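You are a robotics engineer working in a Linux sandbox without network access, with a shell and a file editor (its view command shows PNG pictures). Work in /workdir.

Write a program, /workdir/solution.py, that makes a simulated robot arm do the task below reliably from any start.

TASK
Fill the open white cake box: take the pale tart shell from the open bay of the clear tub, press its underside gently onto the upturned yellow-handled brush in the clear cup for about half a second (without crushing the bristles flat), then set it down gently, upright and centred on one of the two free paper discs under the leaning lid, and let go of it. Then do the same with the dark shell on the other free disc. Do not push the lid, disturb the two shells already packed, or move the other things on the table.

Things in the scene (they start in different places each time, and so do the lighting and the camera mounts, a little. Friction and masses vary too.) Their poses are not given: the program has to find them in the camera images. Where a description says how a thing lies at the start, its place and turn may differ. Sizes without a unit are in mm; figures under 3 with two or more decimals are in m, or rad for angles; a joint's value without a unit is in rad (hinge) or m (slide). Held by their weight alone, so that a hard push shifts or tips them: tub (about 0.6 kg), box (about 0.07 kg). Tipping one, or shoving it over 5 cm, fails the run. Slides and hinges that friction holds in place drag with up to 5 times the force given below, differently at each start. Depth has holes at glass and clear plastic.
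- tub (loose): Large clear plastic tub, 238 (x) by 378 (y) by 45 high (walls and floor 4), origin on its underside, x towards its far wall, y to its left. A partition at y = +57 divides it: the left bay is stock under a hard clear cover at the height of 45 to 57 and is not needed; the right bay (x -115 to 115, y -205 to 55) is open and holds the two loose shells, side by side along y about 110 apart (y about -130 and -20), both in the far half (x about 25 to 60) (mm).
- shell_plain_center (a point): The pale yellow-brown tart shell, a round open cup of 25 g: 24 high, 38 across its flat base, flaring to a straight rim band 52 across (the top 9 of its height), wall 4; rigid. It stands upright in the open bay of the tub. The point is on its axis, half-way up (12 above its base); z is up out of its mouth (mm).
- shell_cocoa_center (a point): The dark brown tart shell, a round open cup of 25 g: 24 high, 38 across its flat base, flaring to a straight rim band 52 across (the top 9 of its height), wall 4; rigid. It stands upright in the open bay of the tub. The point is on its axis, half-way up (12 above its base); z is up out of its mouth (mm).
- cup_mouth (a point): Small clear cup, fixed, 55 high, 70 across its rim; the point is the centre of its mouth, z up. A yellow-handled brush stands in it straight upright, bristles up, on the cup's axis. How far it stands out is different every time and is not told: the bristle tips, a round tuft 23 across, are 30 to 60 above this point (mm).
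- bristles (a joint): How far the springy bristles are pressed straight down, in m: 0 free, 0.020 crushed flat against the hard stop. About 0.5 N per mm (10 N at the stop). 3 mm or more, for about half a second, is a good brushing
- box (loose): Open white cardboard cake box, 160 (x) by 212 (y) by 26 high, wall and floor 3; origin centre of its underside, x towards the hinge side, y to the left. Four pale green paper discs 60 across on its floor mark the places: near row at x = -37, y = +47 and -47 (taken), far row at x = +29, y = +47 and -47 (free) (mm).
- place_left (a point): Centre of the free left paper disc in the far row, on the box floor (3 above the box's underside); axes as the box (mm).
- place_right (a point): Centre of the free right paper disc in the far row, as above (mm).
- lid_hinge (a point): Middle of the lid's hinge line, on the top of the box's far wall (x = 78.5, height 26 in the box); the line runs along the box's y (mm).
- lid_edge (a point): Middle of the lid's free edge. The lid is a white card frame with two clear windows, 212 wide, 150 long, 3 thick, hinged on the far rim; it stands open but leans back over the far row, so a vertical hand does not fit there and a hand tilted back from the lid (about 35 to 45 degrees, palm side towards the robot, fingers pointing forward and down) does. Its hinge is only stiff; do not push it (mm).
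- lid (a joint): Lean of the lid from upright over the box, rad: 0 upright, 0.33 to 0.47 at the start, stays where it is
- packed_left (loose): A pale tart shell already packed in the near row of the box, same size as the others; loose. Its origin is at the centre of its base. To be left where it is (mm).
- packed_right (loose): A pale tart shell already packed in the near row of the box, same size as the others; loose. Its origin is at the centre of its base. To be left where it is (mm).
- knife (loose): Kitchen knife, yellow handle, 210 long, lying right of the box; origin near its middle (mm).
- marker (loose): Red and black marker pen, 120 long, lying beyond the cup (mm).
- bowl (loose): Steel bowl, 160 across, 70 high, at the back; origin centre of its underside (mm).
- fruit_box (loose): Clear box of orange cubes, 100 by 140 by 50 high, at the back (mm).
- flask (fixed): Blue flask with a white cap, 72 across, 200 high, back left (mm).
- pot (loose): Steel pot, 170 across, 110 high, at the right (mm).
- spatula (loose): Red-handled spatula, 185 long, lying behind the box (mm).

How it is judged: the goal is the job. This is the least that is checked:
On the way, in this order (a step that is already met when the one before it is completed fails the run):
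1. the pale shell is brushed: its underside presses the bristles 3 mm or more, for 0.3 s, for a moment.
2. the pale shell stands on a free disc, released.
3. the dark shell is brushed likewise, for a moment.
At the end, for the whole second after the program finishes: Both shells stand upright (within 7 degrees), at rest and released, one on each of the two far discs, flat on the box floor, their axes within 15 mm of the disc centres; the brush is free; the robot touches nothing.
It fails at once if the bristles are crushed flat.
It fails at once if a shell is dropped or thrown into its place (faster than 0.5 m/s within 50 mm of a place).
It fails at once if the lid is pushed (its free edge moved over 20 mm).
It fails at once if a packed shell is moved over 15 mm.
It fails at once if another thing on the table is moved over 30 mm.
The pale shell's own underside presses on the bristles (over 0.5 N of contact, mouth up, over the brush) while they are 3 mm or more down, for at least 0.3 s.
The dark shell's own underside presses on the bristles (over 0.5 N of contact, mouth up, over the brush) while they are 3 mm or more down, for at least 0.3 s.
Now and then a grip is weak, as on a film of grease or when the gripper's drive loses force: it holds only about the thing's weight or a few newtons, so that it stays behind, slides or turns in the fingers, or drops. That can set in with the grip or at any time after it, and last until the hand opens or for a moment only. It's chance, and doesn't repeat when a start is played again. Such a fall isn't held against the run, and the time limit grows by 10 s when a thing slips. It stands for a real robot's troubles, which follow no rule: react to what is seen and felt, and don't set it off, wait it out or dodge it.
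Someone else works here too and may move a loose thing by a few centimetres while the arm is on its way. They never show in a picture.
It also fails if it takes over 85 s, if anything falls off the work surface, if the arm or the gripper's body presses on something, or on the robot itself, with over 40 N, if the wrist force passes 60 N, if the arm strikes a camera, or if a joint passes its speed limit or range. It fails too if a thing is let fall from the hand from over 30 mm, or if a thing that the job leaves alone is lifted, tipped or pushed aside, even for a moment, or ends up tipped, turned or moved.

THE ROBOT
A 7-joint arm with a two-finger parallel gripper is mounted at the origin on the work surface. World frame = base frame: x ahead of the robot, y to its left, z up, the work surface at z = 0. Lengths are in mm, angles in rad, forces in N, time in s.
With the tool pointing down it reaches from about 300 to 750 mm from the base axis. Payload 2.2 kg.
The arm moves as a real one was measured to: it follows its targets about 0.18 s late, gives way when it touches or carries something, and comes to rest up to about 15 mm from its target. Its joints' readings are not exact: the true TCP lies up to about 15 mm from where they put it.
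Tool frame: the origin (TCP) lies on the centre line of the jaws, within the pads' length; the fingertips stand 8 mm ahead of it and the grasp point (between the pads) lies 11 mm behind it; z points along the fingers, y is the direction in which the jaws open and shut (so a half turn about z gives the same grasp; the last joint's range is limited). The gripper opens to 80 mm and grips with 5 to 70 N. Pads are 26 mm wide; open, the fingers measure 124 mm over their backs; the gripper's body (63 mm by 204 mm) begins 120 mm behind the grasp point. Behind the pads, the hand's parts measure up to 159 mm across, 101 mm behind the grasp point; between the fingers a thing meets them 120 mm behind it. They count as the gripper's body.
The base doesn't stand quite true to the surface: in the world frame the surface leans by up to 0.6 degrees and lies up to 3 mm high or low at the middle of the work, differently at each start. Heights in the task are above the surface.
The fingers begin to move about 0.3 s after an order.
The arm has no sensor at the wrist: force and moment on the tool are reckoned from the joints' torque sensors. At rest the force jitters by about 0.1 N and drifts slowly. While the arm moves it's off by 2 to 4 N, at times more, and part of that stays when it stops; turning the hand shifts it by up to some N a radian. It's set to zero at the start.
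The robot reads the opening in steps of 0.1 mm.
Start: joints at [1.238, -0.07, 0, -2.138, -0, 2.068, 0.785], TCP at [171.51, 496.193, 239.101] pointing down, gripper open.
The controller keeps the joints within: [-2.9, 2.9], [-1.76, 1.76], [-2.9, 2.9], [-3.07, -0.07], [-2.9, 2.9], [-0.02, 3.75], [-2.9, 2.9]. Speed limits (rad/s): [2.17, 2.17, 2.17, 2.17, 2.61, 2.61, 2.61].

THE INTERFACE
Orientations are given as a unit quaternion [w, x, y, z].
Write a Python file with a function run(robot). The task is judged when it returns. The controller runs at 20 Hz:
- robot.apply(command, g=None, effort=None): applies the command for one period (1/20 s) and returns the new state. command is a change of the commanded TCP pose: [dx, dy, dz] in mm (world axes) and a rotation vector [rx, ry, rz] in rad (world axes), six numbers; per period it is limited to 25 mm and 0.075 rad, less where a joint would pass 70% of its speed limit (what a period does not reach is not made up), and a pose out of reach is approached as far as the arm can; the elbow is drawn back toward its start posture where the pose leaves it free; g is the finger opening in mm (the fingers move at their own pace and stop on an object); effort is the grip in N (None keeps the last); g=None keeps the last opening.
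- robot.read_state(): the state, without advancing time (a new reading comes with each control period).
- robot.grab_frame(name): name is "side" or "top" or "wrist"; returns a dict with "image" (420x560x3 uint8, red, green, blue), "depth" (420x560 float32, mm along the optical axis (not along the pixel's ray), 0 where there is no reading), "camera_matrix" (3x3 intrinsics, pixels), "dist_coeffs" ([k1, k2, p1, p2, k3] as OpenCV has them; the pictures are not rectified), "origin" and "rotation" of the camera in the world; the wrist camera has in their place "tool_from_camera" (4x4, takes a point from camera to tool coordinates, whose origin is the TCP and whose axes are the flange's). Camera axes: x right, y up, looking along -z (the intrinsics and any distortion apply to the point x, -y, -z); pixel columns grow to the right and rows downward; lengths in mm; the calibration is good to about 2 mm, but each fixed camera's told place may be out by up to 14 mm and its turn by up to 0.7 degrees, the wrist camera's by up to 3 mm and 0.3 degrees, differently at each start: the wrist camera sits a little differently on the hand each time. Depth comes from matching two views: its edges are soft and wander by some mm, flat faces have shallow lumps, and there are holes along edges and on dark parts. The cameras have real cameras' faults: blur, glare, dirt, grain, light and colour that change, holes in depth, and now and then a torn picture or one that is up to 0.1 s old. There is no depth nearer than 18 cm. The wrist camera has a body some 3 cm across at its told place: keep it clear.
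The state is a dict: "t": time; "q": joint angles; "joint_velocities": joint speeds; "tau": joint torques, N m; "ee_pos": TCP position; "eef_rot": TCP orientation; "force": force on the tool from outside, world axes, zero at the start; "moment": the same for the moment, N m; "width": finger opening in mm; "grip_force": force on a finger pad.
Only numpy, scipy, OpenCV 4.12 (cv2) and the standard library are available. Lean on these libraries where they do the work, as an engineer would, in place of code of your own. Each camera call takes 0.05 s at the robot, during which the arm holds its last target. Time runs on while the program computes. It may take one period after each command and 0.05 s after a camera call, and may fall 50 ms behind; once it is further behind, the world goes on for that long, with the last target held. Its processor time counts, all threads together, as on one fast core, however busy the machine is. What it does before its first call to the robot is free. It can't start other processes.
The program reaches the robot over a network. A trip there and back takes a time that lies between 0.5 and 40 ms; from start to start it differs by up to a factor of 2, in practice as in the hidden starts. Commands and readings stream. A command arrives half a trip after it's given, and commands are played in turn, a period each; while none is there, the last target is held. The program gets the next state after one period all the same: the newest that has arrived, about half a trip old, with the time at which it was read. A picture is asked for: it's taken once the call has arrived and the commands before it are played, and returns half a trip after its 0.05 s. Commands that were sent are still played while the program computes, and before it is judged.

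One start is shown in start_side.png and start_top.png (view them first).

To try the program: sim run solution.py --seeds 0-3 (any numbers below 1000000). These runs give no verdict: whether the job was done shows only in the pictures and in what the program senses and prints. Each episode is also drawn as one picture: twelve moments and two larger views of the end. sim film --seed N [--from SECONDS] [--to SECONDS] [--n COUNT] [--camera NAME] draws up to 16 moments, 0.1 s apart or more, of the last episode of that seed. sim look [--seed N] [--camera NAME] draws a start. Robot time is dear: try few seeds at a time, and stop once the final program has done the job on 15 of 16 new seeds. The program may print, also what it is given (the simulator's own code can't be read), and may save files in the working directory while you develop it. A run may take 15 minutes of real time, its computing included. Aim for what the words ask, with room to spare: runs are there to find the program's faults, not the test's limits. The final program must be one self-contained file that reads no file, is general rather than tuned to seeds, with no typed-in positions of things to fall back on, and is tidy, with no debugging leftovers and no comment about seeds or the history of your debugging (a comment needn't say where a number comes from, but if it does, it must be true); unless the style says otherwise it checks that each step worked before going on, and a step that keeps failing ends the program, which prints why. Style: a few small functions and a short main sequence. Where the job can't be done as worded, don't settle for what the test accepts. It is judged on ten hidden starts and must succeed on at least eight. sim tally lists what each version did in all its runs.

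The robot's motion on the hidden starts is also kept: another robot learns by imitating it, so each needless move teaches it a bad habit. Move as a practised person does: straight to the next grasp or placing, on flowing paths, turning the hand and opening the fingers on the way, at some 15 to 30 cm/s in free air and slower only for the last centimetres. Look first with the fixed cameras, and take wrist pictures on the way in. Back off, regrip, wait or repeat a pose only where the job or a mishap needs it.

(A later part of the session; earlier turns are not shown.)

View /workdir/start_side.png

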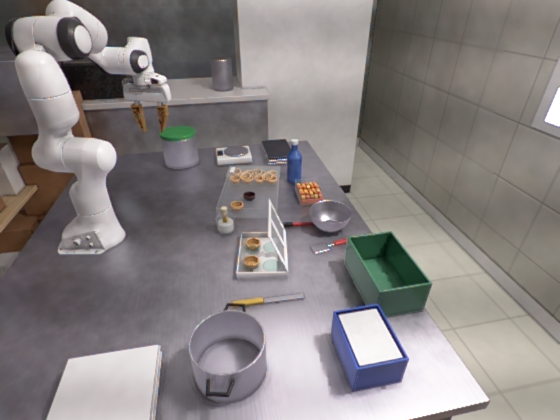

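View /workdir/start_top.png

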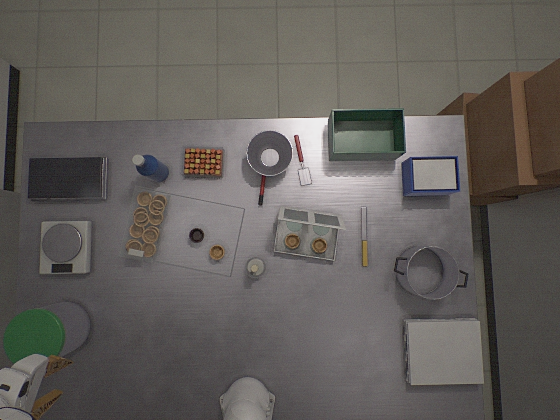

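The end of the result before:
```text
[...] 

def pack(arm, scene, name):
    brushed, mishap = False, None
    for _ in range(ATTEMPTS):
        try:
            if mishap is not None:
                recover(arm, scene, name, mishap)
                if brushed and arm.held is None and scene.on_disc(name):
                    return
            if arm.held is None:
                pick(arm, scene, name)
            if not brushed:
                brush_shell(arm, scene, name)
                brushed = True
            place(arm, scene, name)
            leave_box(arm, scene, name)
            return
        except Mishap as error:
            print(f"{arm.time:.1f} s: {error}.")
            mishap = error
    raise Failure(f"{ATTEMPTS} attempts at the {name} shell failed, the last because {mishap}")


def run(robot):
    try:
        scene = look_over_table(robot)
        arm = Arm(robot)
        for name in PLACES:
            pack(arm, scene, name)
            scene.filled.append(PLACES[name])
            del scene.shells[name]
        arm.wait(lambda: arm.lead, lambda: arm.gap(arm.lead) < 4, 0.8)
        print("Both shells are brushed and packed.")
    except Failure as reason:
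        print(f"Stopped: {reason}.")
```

```bash
cd /workdir; cat > dev/t16.py <<'E'
import sys,re,glob;sys.path[:0]=['.','dev']
from show import *
np.set_printoptions(suppress=True,linewidth=200,precision=0)
for d in sorted(glob.glob('data/r*')):
    tops,S,ev=pickle.load(open(d+'/log.pkl','rb'));sc=survey(View(tops[-1]),np.r_[171,496,240]);ph=[];o={}
    for e in ev:
        if '>>' in e: ph.append(e.split('>> ')[1].split()[0])
        m=re.search(r'(find_shell|find_box|find_brush)\[\d+\] \[(.*?)\]',e)
        if m and ph[-1] in('pick','place','brush_shell'): o[(len(ph),m[1])]=np.array(m[2].split(),float)
    r=[];n=0;box=None
    for (i,k),v in o.items():
        t={'find_box':sc.box.value,'find_brush':sc.brush.value}.get(k)
        if t is None: t=min((s.value for s in sc.shells.values()),key=lambda p:np.hypot(*(p-v)[:2]))
        if k=='find_box': box=v
        if k=='find_brush': tip=v
        r.append(k[5:8]+str((v-t)[:2]))
    out=''
    if box is not None:
        T=cKDTree(LIDS@turn(box[3]).T+box[:3]);c=[T.query(x['s']['ee_pos']+hand_points(x['s']['width'],x['held'])@quat_matrix(x['s']['eef_rot']).T)[0].min() for x in S]
        t=np.array([x['s']['t'] for x in S]);P=np.array([x['s']['ee_pos'] for x in S]);dep=(tip[2]+20.5-P[:,2])*(np.hypot(*(P-tip)[:,:2].T)<15);dt=np.diff(t,prepend=0)
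        out='lid %.0f at %.1f'%(min(c),t[np.argmin(c)])+' press '+' '.join('%.2fs/%.0fmm'%((dt*(dep>3))[h].sum(),dep[h].max()) for h in (t<16,t>=16) if h.any())
    print(d[6:],*r,out,'mingrip %.0f'%min(x['s']['grip_force'] for x in S if x['held']))
E
python3 dev/t16.py; sim tally | tail -3
```

```text
51610 she[ 19. -12.] bru[ 19. -16.] box[ 16. -18.] she[ 20. -14.] box[ 17. -16.] lid 15 at 28.8 press 0.80s/7mm 0.75s/7mm mingrip 8
51774 she[-4. -9.] bru[-7. -8.] box[ -9. -10.] lid 19 at 10.6 press 0.90s/11mm 0.00s/-0mm mingrip 0
51905 she[  6. -25.] bru[  1. -25.] box[ -7. -32.] she[  9. -24.] box[ -6. -30.] lid 18 at 24.1 press 0.80s/10mm 0.70s/6mm mingrip 20
52128 she[21. -7.] bru[17. -8.] box[ 9. -8.] she[23. -6.] box[ 9. -8.] lid 18 at 12.7 press 0.95s/9mm 0.75s/8mm mingrip 20
52270 she[ 2. -1.] bru[7. 2.] box[-4. -5.] she[ 7. -1.] box[-4. -4.] lid 16 at 12.9 press 0.75s/7mm 0.55s/5mm mingrip 20
52336 she[ 2. -3.] bru[4. 1.] box[ 3. -7.] she[ 3. -1.] box[ 6. -4.] lid 9 at 26.2 press 1.00s/11mm 0.60s/5mm mingrip 20
52546 she[ 13. -19.] bru[ 12. -16.]  mingrip 0
52588 she[-3. -4.] bru[-4. -8.] box[-5. -9.] she[-0. -8.] box[-5. -6.] lid 7 at 12.7 press 0.70s/7mm 0.70s/6mm mingrip 0
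53514 she[5. 8.] bru[6. 5.] she[ 7. 13.] box[-2.  2.] she[4. 6.] box[-2.  4.] lid 17 at 25.4 press 2.40s/15mm 1.65s/8mm mingrip 0
54184 she[-0. -9.] bru[ -5. -15.] box[ -8. -15.] she[  1. -16.] box[ -8. -15.] lid 16 at 12.8 press 0.75s/7mm 1.15s/8mm mingrip 20
54237 she[11. 16.] bru[ 6. 16.] box[0. 9.] she[12. 18.] box[-0. 12.] lid 17 at 25.9 press 0.70s/6mm 0.50s/3mm mingrip 2
55194 she[-7. -4.] bru[-11. -11.] box[-15. -14.] she[-8. -6.] box[-16. -12.] lid 15 at 24.5 press 0.85s/8mm 0.70s/6mm mingrip 20
version 8, dev/inject.py: 4 runs, on seeds 0-3; peak wrist force 5 N, highest fall 74 mm, largest shift of a thing to be left alone 18 mm
version 9, dev/rec.py: 4 runs, on seeds 100-103; peak wrist force 6 N, highest fall 0 mm, largest shift of a thing to be left alone 0 mm
The program as it stands hasn't run.
```

```bash
cd /workdir; sed -n '/16\.\|17\./,$p' data/r54237/ev.txt | tail -28; python3 dev/show.py 54237
```

View /workdir/b.png

```text
11.53 [ 493 -330  123]    find_box[7] [ 534.72 -281.69    3.75    0.1 ] (40ms)
12.02 [ 527 -327   92]    find_held[8] [-12.55   0.37  15.31] [ 0.53 -0.03 -0.84] (11ms)
12.02 [ 527 -327   92]    find_box[8] [ 536.22 -282.69    4.51    0.1 ] (43ms)
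12.22 [ 539 -327   81] >> set_down F[-3.27  0.5  -0.14]
13.82 [ 573 -326   30] >> leave_box F[-3.68  1.22 -0.2 ]
14.80 [ 535 -335   84]    find_shell[9] [ 568.76 -326.18    9.12] (12ms)
14.95 [ 523 -335   98] >> pick F[-3.23  1.26 -1.39]
14.95 [ 523 -335   98]    plan_grasp[9] 1.29901581103073 (9ms)
14.95 [ 523 -335   98]    detour[9] [array([436.9659076 , -48.16864021, 119.15159865,   0.780581 (12ms)
17.27 [472 160 116]    find_shell[10] [507.92 280.11   6.75] (18ms)
17.70 [491 237 103]    find_shell[11] [507.14 282.42   8.23] (16ms)
18.12 [498 257  60]    find_shell[12] [507.67 284.83   9.39] (20ms)
18.55 [507 276  41]    find_shell[13] [507.94 285.98   9.31] (16ms)
19.75 [510 288  32] >> brush_shell F[ 0.06  1.59 -1.89]
19.75 [510 288  32]    plan_brushing[13] 0.4100306140305365 0 (4ms)
19.75 [510 288  32]    detour[13] [array([5.85393086e+02, 1.52208200e+00, 1.63828874e+02, 5.87 (12ms)
21.07 [578  43 148]    find_held[14] [-13.93   0.12  17.28] [ 0.54 -0.01 -0.84] (12ms)
23.12 [607 -67 122] >> place F[-2.5   0.98  3.68]
23.12 [607 -67 122]    detour[14] [array([ 4.61903470e+02, -9.66030882e+01,  1.70289772e+02,   (48ms)
24.25 [ 471 -136  163]    find_held[15] [-13.6   -0.17  17.48] [ 0.53 -0.01 -0.85] (8ms)
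24.25 [ 471 -136  163]    find_box[15] [ 533.12 -279.79    6.77    0.1 ] (40ms)
24.68 [ 481 -230  135]    find_held[16] [-13.5   -0.12  17.59] [ 0.52 -0.01 -0.85] (12ms)
24.68 [ 481 -230  135]    find_box[16] [ 533.12 -279.79    5.26    0.1 ] (42ms)
25.10 [ 510 -234   97]    find_held[17] [-13.9   -0.21  17.55] [ 0.53  0.   -0.85] (8ms)
25.10 [ 510 -234   97]    find_box[17] [ 535.62 -279.79    5.47    0.1 ] (36ms)
25.35 [ 526 -234   84] >> set_down F[-2.35  3.08 -0.18]
27.10 [ 561 -229   29] >> leave_box F[-2.29  1.5  -0.13]
28.07 [ 527 -239   82]    find_shell[18] [ 557.8  -230.17    8.48] (16ms)
```

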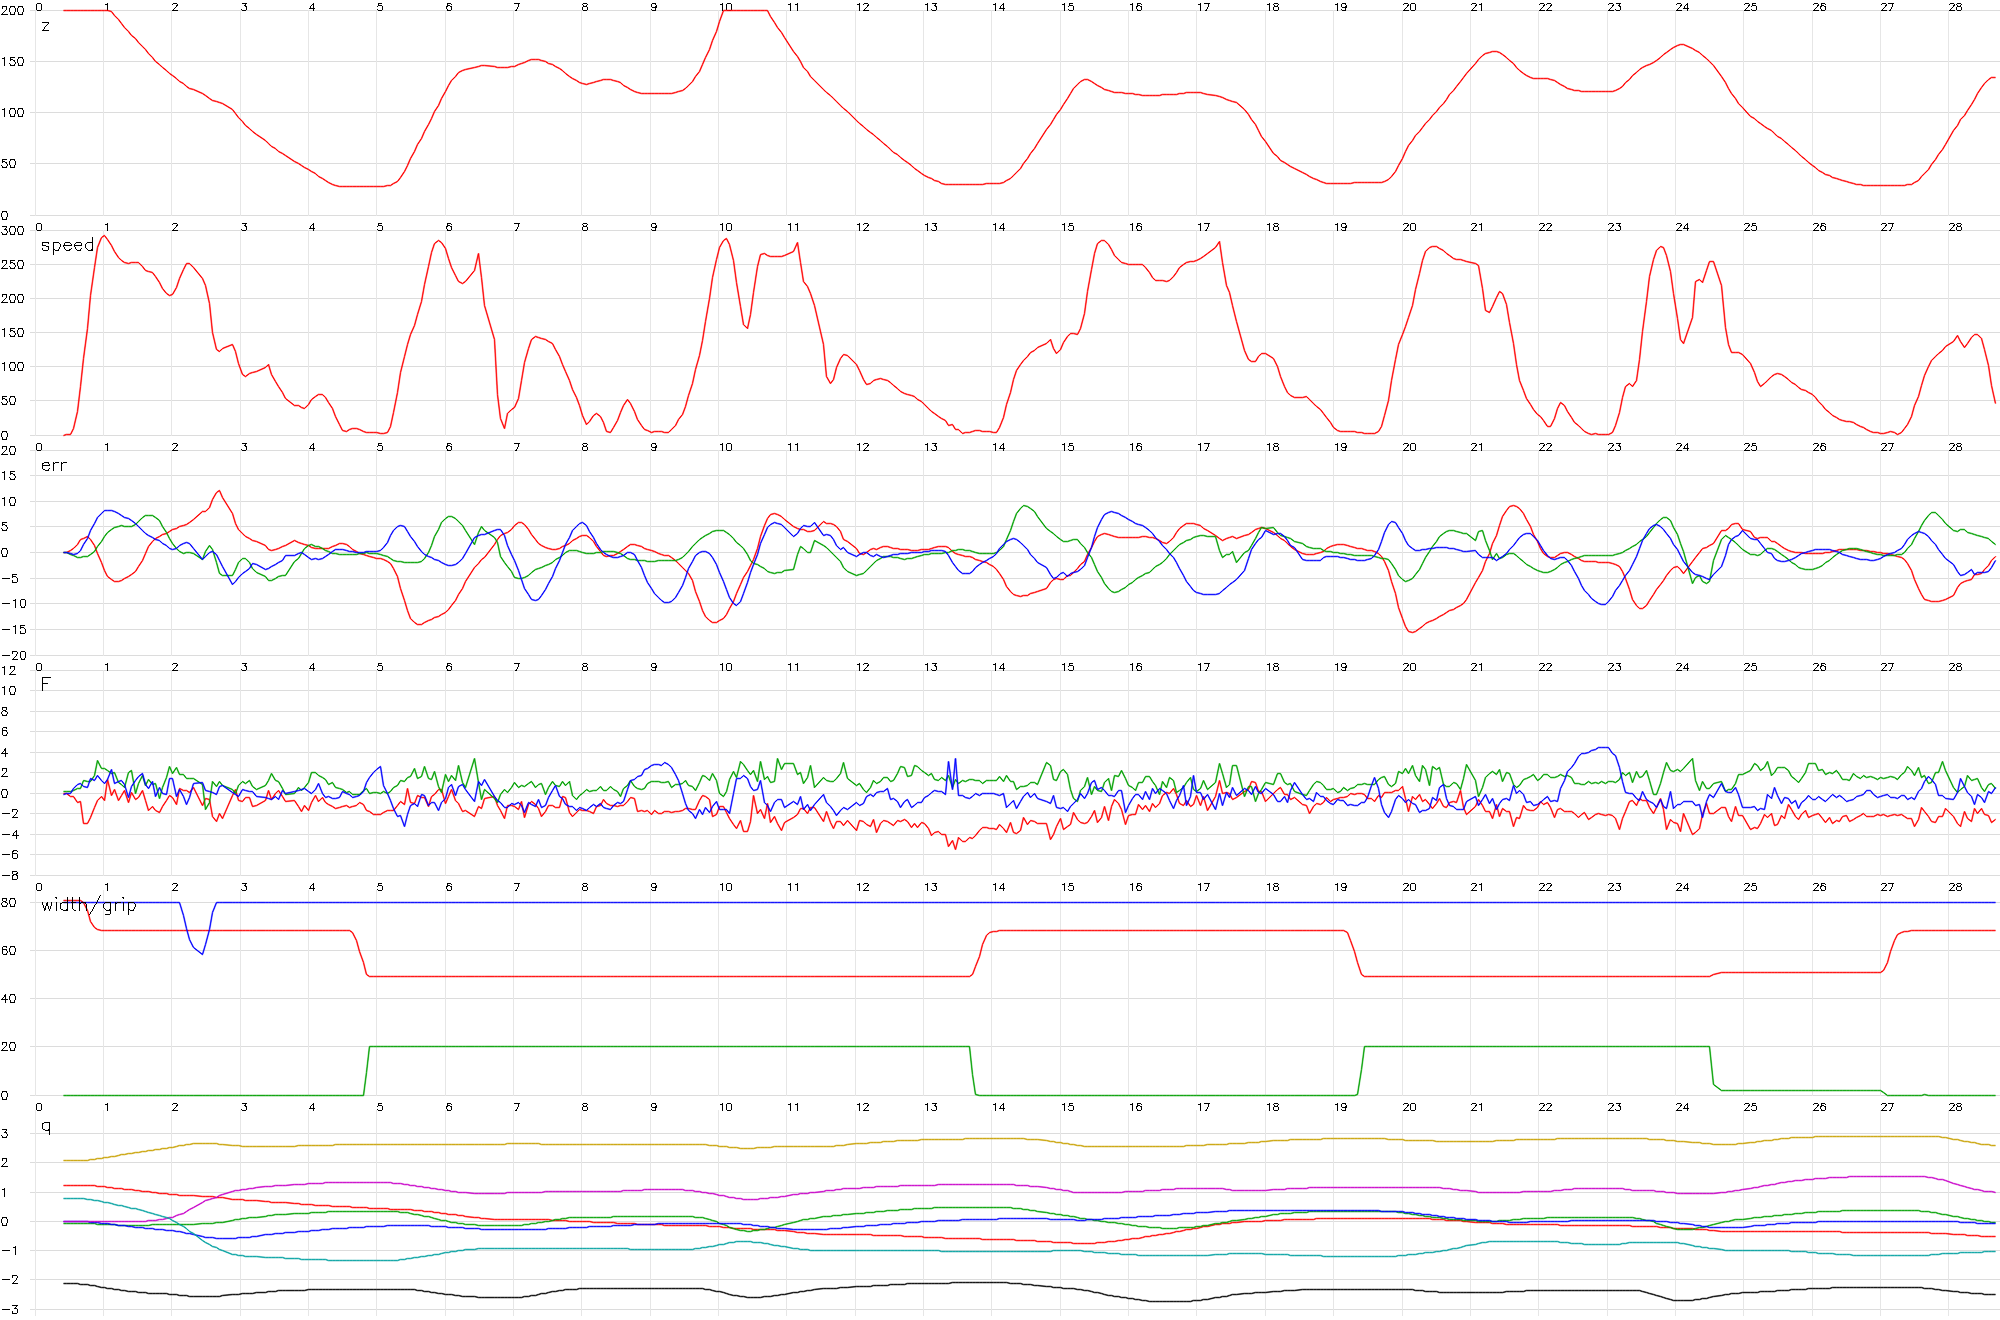

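```bash
cd /workdir; python3 - <<'E'
import sys;sys.path[:0]=['.','dev']
from ed import edit
edit(('''        for frame in [self.tub] + [thing.value for thing in (self.box, *self.shells.values()) if not thing.sightings]:
''','''        things = self.box, self.brush, *self.shells.values()
        for frame in [self.tub] + [thing.value for thing in things if not thing.sightings]:
'''),
("    yaw = plan_grasp(scene, name)\n","    expected, yaw = shell.value, plan_grasp(scene, name)\n"),
('''    base, axis = arm.rotation.inv()''','''    if scene.picked_at is None:
        scene.shift_surveyed(np.clip(shell.value - expected, -22, 22))      # any more and the shell was moved
    base, axis = arm.rotation.inv()'''),
("# any more and the shell was moved","# limited: the shell may have been moved"),
("entry(0), look, look_within=130","entry(0), look, look_within=170"))
E
awk 'length>120{print FILENAME": "FNR}' solution.py; OMP_NUM_THREADS=1 OPENBLAS_NUM_THREADS=1 python3 dev/mock.py 24 | head -8; sim run solution.py --seeds 200-207
cat > dev/ends.py <<'E'
import cv2,numpy as np,sys,glob,os
a=[]
for s in sys.argv[1:]:
    im=cv2.imread(max(glob.glob(f'pics/film_*_{s}.png'),key=os.path.getmtime))[675:]
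    a.append(np.hstack([im[30:390,120:600],cv2.resize(im[120:360,720:1080],(540,360))]))
cv2.imwrite('a.png',np.vstack([np.hstack(a[i:i+2]) for i in range(0,len(a),2)]))
E
python3 dev/ends.py $(seq 200 207); sim tally | tail -2
```

View /workdir/a.png

```text
seed T margin joint t q3 q6 | lid tub brush packed | times | lines
[[ 0.   26.19  0.05  4.    6.38  0.35  2.19 14.19 10.15 12.72 10.25 11.72  2.67  7.38 11.69  1.  ]
 [ 1.15 26.65  0.1   4.    6.4   0.37  2.22 14.43 11.42 13.34 10.47 11.99  3.79  7.45 11.82  1.  ]
 [11.5  27.68  0.21  4.    7.13  0.45  2.43 16.08 16.91 15.06 11.58 12.71 17.63  8.71 23.57  1.  ]
 [21.85 29.03  0.33  4.   16.72  1.16 18.03 16.82 24.13 17.78 12.61 25.98 19.15 22.53 26.16  1.  ]
 [23.   29.11  0.46  4.   16.84  1.24 20.63 17.1  26.33 18.03 12.88 26.14 19.7  23.36 26.17  1.  ]]
q3>1.7 0.0 []
seed 200: ran (29.87 s, 0.26 s of it while the program computed)
  peaks (forces smoothed over 0.04 s; joint_speed as a share of its limit): {'wrist_N': 4.22, 'joint_speed': 0.67}
  printed:
    Both shells are brushed and packed.
seed 201: ran (30.42 s, 0.29 s of it while the program computed)
  peaks (forces smoothed over 0.04 s; joint_speed as a share of its limit): {'wrist_N': 4.45, 'joint_speed': 0.68}
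  printed:
    Both shells are brushed and packed.
seed 202: ran (28.31 s, 0.33 s of it while the program computed)
  peaks (forces smoothed over 0.04 s; joint_speed as a share of its limit): {'wrist_N': 4.19, 'joint_speed': 0.68}
  printed:
    Both shells are brushed and packed.
seed 203: ran (31.17 s, 0.3 s of it while the program computed)
  peaks (forces smoothed over 0.04 s; joint_speed as a share of its limit): {'wrist_N': 5.28, 'joint_speed': 0.51}
  printed:
    Both shells are brushed and packed.
seed 204: ran (30.94 s, 0.37 s of it while the program computed)
  peaks (forces smoothed over 0.04 s; joint_speed as a share of its limit): {'wrist_N': 4.19, 'joint_speed': 0.68}
  printed:
    Both shells are brushed and packed.
seed 205: ran (27.27 s, 0.3 s of it while the program computed)
  peaks (forces smoothed over 0.04 s; joint_speed as a share of its limit): {'wrist_N': 4.05, 'joint_speed': 0.67}
  printed:
    Both shells are brushed and packed.
seed 206: ran (29.24 s, 0.25 s of it while the program computed)
  peaks (forces smoothed over 0.04 s; joint_speed as a share of its limit): {'wrist_N': 4.22, 'joint_speed': 0.68}
  printed:
    Both shells are brushed and packed.
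seed 207: ran (29.52 s, 0.27 s of it while the program computed)
  peaks (forces smoothed over 0.04 s; joint_speed as a share of its limit): {'wrist_N': 4.16, 'joint_speed': 0.68}
  printed:
    Both shells are brushed and packed.
seed 200 drawn, picture: /workdir/pics/film_39_200.png
seed 201 drawn, picture: /workdir/pics/film_39_201.png
seed 202 drawn, picture: /workdir/pics/film_39_202.png
seed 203 drawn, picture: /workdir/pics/film_39_203.png
seed 204 drawn, picture: /workdir/pics/film_39_204.png
seed 205 drawn, picture: /workdir/pics/film_39_205.png
seed 206 drawn, picture: /workdir/pics/film_39_206.png
seed 207 drawn, picture: /workdir/pics/film_39_207.png
8 run
version 9, dev/rec.py: 4 runs, on seeds 100-103; peak wrist force 6 N, highest fall 0 mm, largest shift of a thing to be left alone 0 mm
version 10, solution.py as it stands: 8 runs, on seeds 200-207; peak wrist force 5 N, highest fall 0 mm, largest shift of a thing to be left alone 0 mm
```

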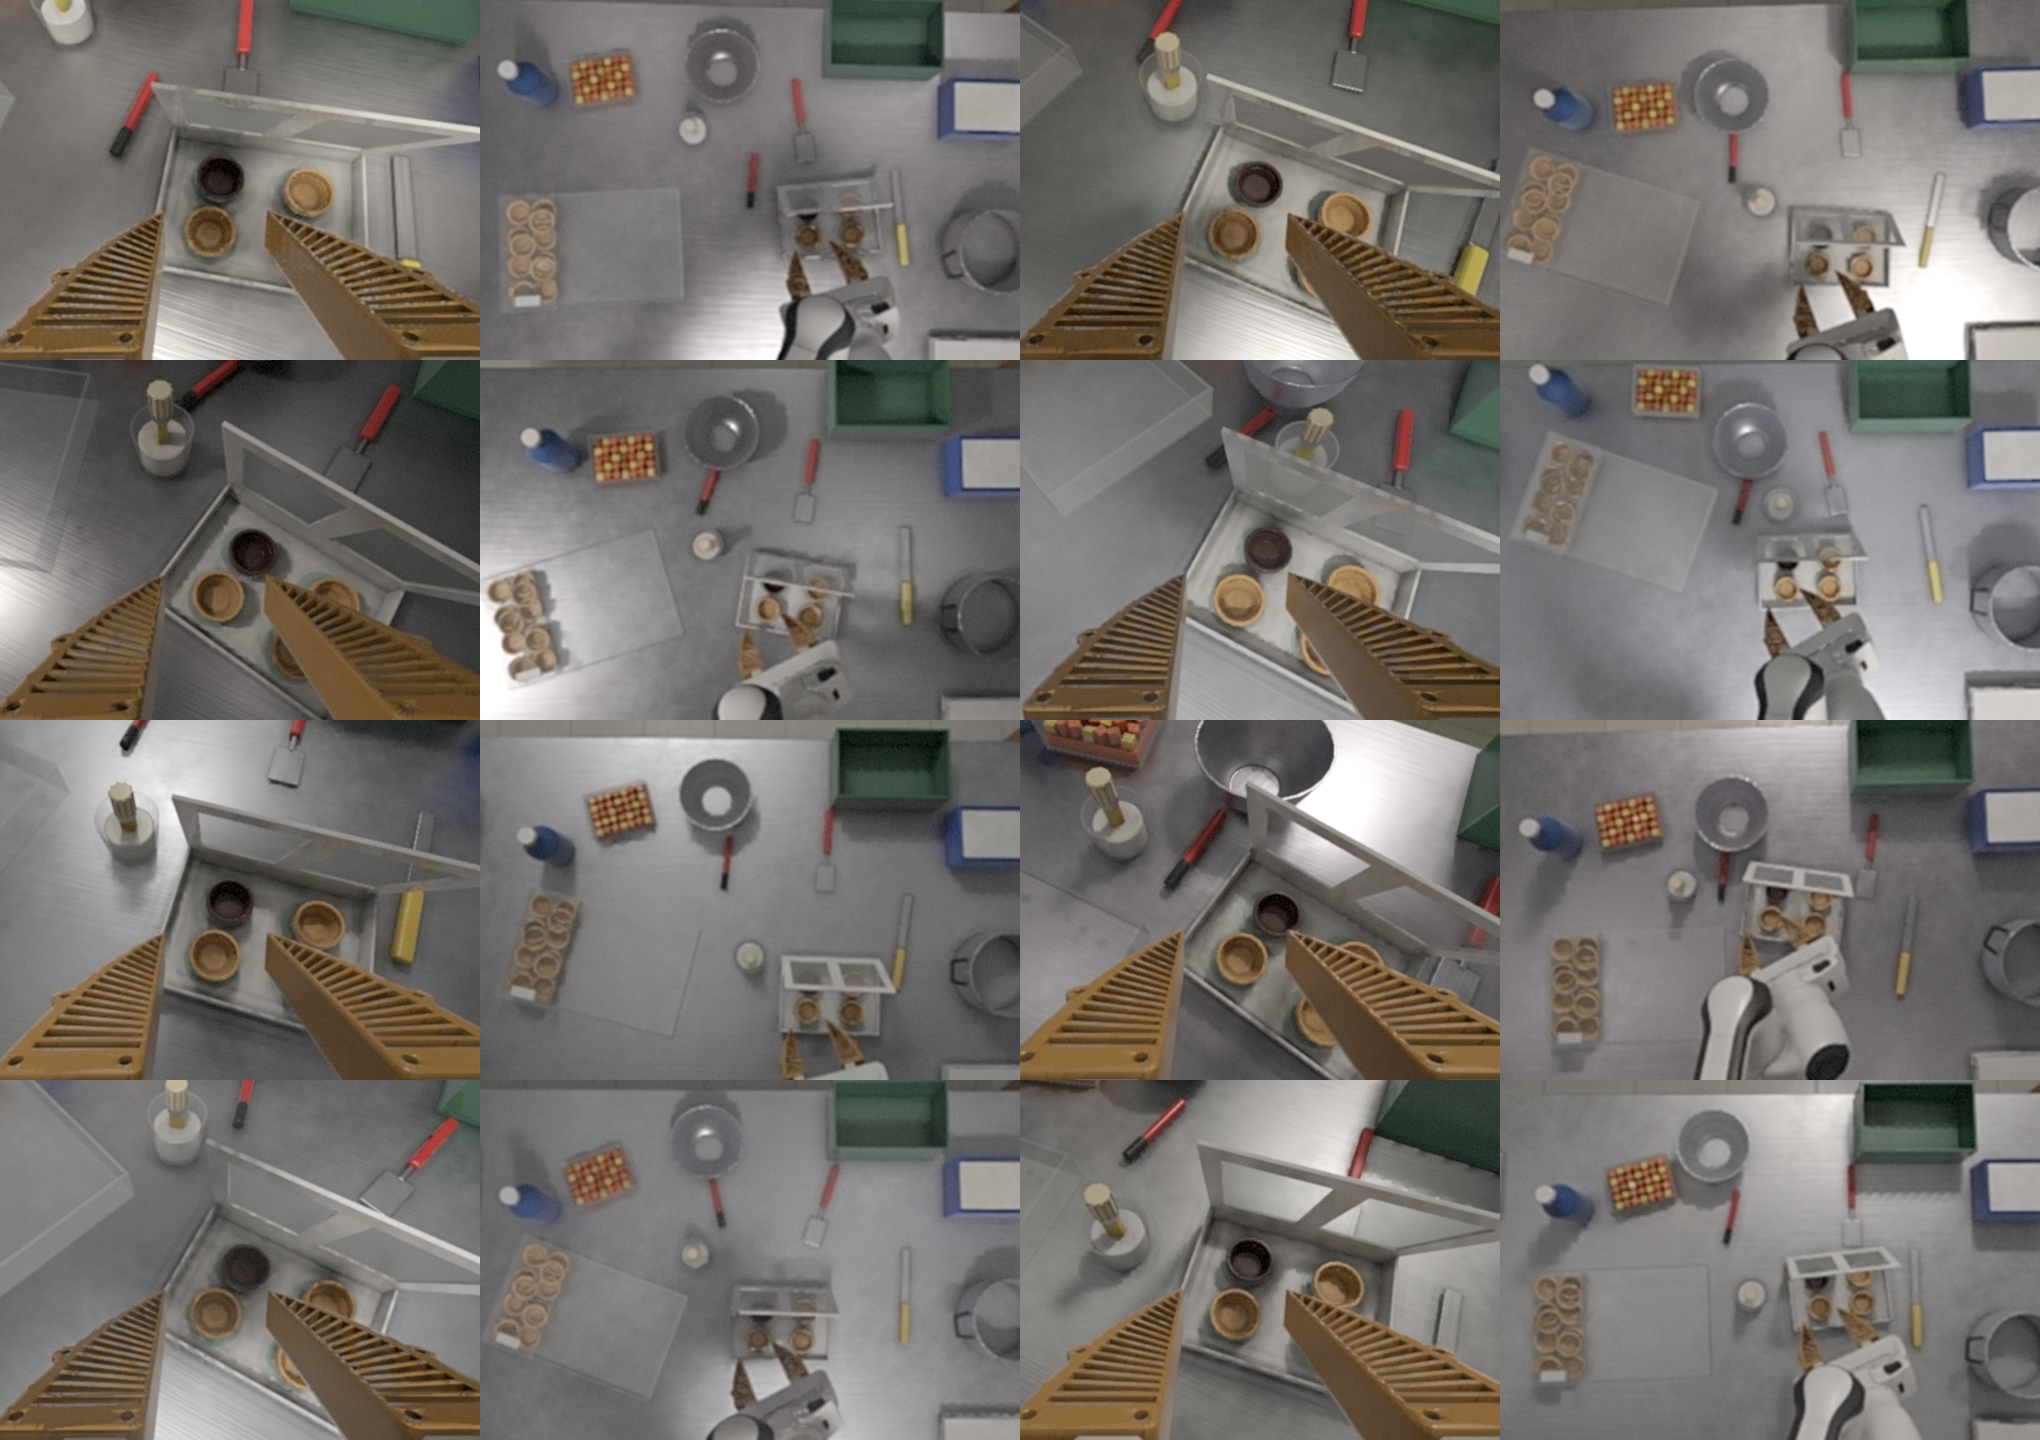

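```bash
cd /workdir; sim film --seed 203 --from 5.5 --to 13 --n 16 --camera side; sim look --seed 203 --camera top;  sim film --seed 203 --from 0 --to 31 --n 2 --camera side; ls -t pics | head -3
```

```bash
cd /workdir; cat > dev/m2.py <<'E'
import sys;sys.path[:0]=['.','dev']
import mock
from mock import *
L0=mock.layout
def layout(seed):
    for k in range(999):
        tub,cup,box,sh,tip,g=L0(seed*1000+k);box[0]=g.uniform(390,500);box[1]=g.uniform(-260,-180)
        cup=in_world(box,g.uniform(140,210),g.uniform(0,190))
        loc=lambda p,f:((p-f[:3])@turn(f[3]))[:2]
        if cup[0]<680 and cup[1]>-200 and outside_of(loc(cup,tub),(0,-20),(119,189))>55 and min(outside_of(loc(in_world(box,x,106),tub),(0,-20),(119,189)) for x in(-80,0,80))>25: return tub,cup,box,sh,tip,g
mock.layout=layout
if __name__=='__main__':
  with Pool(4) as p: r=p.map(one,range(48))
  for a,o in sorted(r,key=lambda x:x[0][7])[:16]:
    tub,cup,box,sh,tip,g=layout(a[0]);print(np.array(a),((cup-box[:3])@turn(box[3]))[:2].round(),round(tip),o if a[-1]>1 else '')
E
OMP_NUM_THREADS=1 OPENBLAS_NUM_THREADS=1 python3 dev/m2.py
```

```text
picture: /workdir/pics/part_1_203.png
picture: /workdir/pics/look_21.png
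picture: /workdir/pics/part_2_203.png
part_2_203.png
look_21.png
part_1_203.png
```

```text
[18.   28.06  0.16  4.   28.06  0.54 11.94  1.15 12.03 16.32 10.2  16.49  4.57  8.11 24.97  1.  ] [155.  36.] 107 
[39.   28.16  0.21  4.   23.57  0.51  2.17  8.96  3.   18.46 10.81 10.82 18.46  7.98 12.32  1.  ] [154.  67.] 90 
[23.   27.47  0.15  4.   15.66  0.87  2.43  9.23 12.55 17.86 10.09 10.65  4.27  7.78 24.64  1.  ] [184.  11.] 106 
[12.   28.94  0.14  4.   15.82  0.32  2.05  9.32 14.75 15.78 10.41 10.82 18.63  7.84 26.    1.  ] [201.  22.] 101 
[45.   28.79  0.24  4.   16.02  0.37 11.62  9.66 14.07 19.55 11.55 24.73  4.24  7.94 25.9   1.  ] [168.  39.] 104 
[19.   28.11  0.28  4.   15.96  0.59  2.43  9.73  1.46 16.85 10.12 10.82  3.87  7.78 12.52  1.  ] [180.  40.] 92 
[21.   29.69  0.09  4.   25.05  0.44 25.97 12.15 16.57 16.74 12.19 10.58  4.24  8.28 26.71  1.  ] [143.  74.] 101 
[ 4.   29.21  0.09  4.   16.26  0.55 11.6  12.25  6.88 17.57 11.12 11.02  4.54  8.08 12.62  1.  ] [150. 101.] 103 
[26.   28.04  0.16  4.   23.5   0.45  2.43 12.42 15.84 18.61 11.08 10.82 17.83  7.64 12.09  1.  ] [202.  79.] 108 
[16.   28.51  0.16  4.   23.82  0.56 12.   12.85 11.94 19.99 12.19 13.32  4.14  8.08 25.47  1.  ] [165. 145.] 100 
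[11.   29.71  0.13  4.   25.07  0.53 11.84 13.11  4.45 19.21 11.76  7.18  3.87 22.07 26.78  1.  ] [144.  45.] 111 
[17.   27.81  0.08  4.   23.12  0.69  2.32 13.26 11.86 16.44 12.2  10.38 17.8   7.38 24.77  1.  ] [207. 106.] 98 
[ 1.   27.76  0.24  4.   23.17  0.57  2.53 13.71 14.21 17.63 11.72 10.65  4.37  7.78 24.87  1.  ] [159.  62.] 113 
[44.   28.13  0.13  4.   23.54  0.85  2.63 13.78 21.72 19.1  12.43 23.74  4.27  7.71 25.14  1.  ] [162.  49.] 105 
[40.   29.83  0.1   4.   16.64  0.54 12.29 14.68 14.88 17.15 12.55 25.44  4.27  8.51 26.84  1.  ] [169.  64.] 103 
[13.   28.56  0.17  4.   23.83  0.54  2.22 14.73 30.03 17.89 11.33 25.87  3.57  7.78 12.22  1.  ] [208.  58.] 98
```

View /workdir/pics/part_1_203.png

```bash
cd /workdir; python3 -c "
import cv2,numpy as np
a=cv2.imread('pics/look_21.png');b=cv2.resize(cv2.imread('pics/film_39_203.png')[675:,600:],(560,420))
cv2.imwrite('a.png',cv2.resize(np.hstack([a[170:310,240:380],b[170:310,240:380]]),None,fx=5,fy=5,interpolation=cv2.INTER_CUBIC))"
```

View /workdir/a.png

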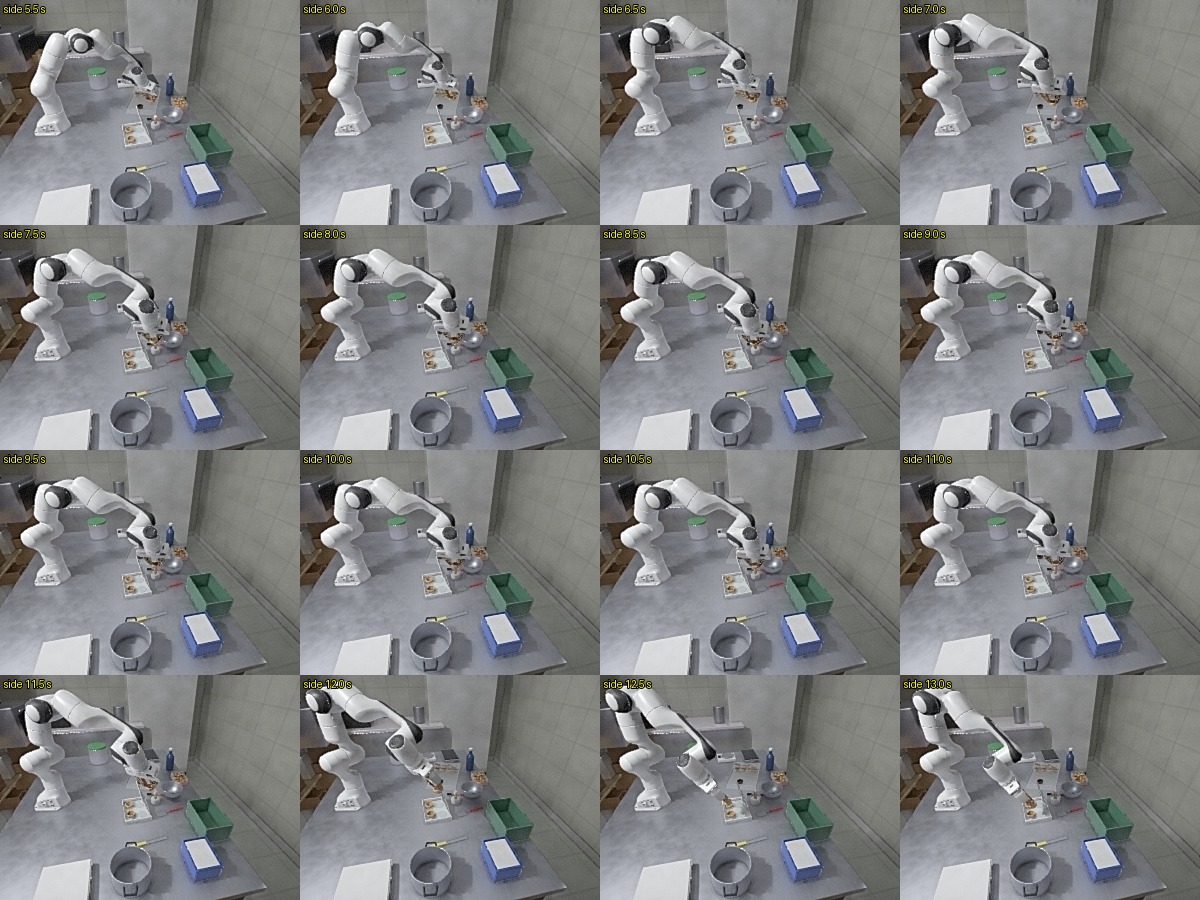

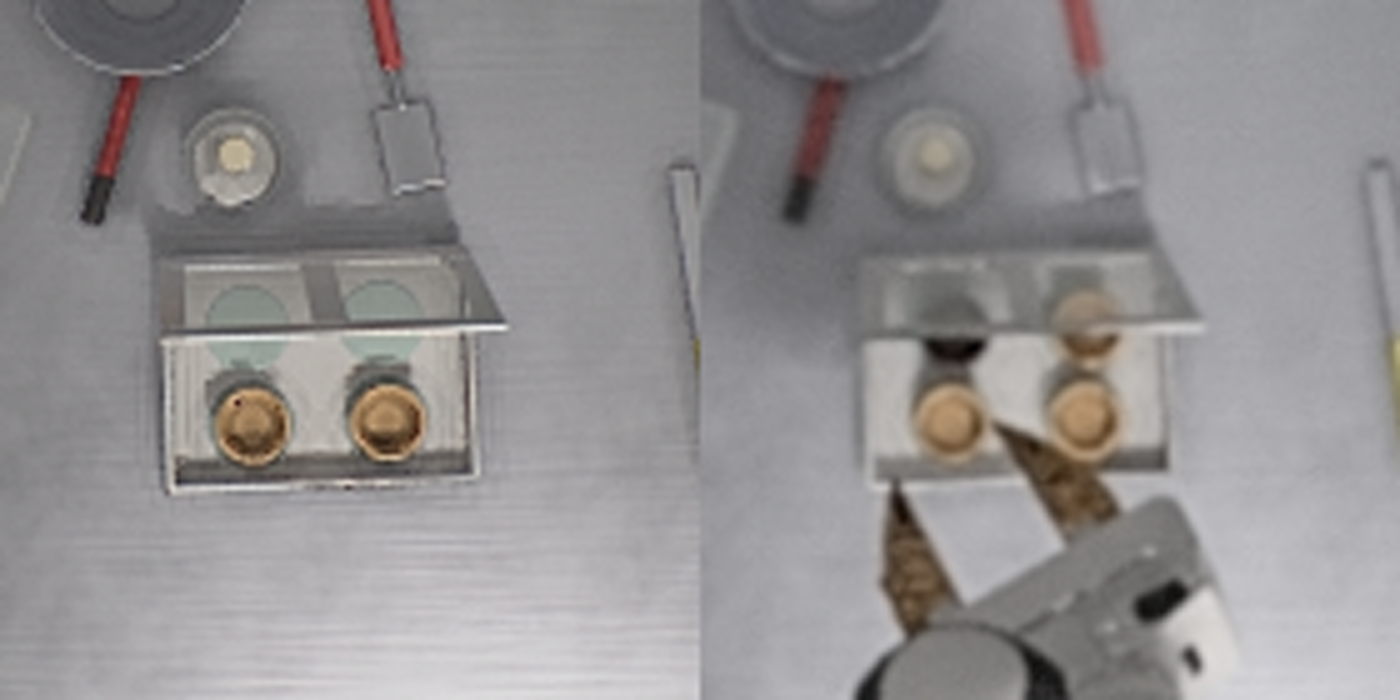

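```bash
cd /workdir; sim run solution.py --seeds 208-215 | grep -v drawn; python3 dev/ends.py $(seq 208 215); sim tally | tail -1
```

View /workdir/a.png

```text
seed 208: ran (27.49 s, 0.26 s of it while the program computed)
  peaks (forces smoothed over 0.04 s; joint_speed as a share of its limit): {'wrist_N': 5.97, 'joint_speed': 0.68}
  printed:
    Both shells are brushed and packed.
seed 209: ran (32.21 s, 0.34 s of it while the program computed)
  peaks (forces smoothed over 0.04 s; joint_speed as a share of its limit): {'wrist_N': 3.88, 'joint_speed': 0.61}
  printed:
    Both shells are brushed and packed.
seed 210: ran (31.37 s, 0.28 s of it while the program computed)
  peaks (forces smoothed over 0.04 s; joint_speed as a share of its limit): {'wrist_N': 5.17, 'joint_speed': 0.68}
  printed:
    Both shells are brushed and packed.
seed 211: ran (30.46 s, 0.28 s of it while the program computed)
  peaks (forces smoothed over 0.04 s; joint_speed as a share of its limit): {'wrist_N': 4.9, 'joint_speed': 0.69}
  printed:
    Both shells are brushed and packed.
seed 212: ran (28.82 s, 0.29 s of it while the program computed)
  peaks (forces smoothed over 0.04 s; joint_speed as a share of its limit): {'wrist_N': 5.06, 'joint_speed': 0.69}
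  printed:
    Both shells are brushed and packed.
seed 213: ran (30.79 s, 0.3 s of it while the program computed)
  peaks (forces smoothed over 0.04 s; joint_speed as a share of its limit): {'wrist_N': 4.01, 'joint_speed': 0.68}
  printed:
    Both shells are brushed and packed.
seed 214: ran (22.98 s, 0.23 s of it while the program computed)
  peaks (forces smoothed over 0.04 s; joint_speed as a share of its limit): {'wrist_N': 1.88, 'joint_speed': 0.58}
  printed:
    11.8 s: the brush is not to be seen.
    15.1 s: the brush is not to be seen.
    18.4 s: the brush is not to be seen.
    21.6 s: the brush is not to be seen.
    Stopped: 4 attempts at the pale shell failed, the last because the brush is not to be seen.
seed 215: ran (32.35 s, 0.26 s of it while the program computed)
  peaks (forces smoothed over 0.04 s; joint_speed as a share of its limit): {'wrist_N': 4.6, 'joint_speed': 0.67}
  printed:
    Both shells are brushed and packed.
8 run
version 10, solution.py as it stands: 16 runs, on seeds 200-215; peak wrist force 6 N, highest fall 0 mm, largest shift of a thing to be left alone 0 mm
```

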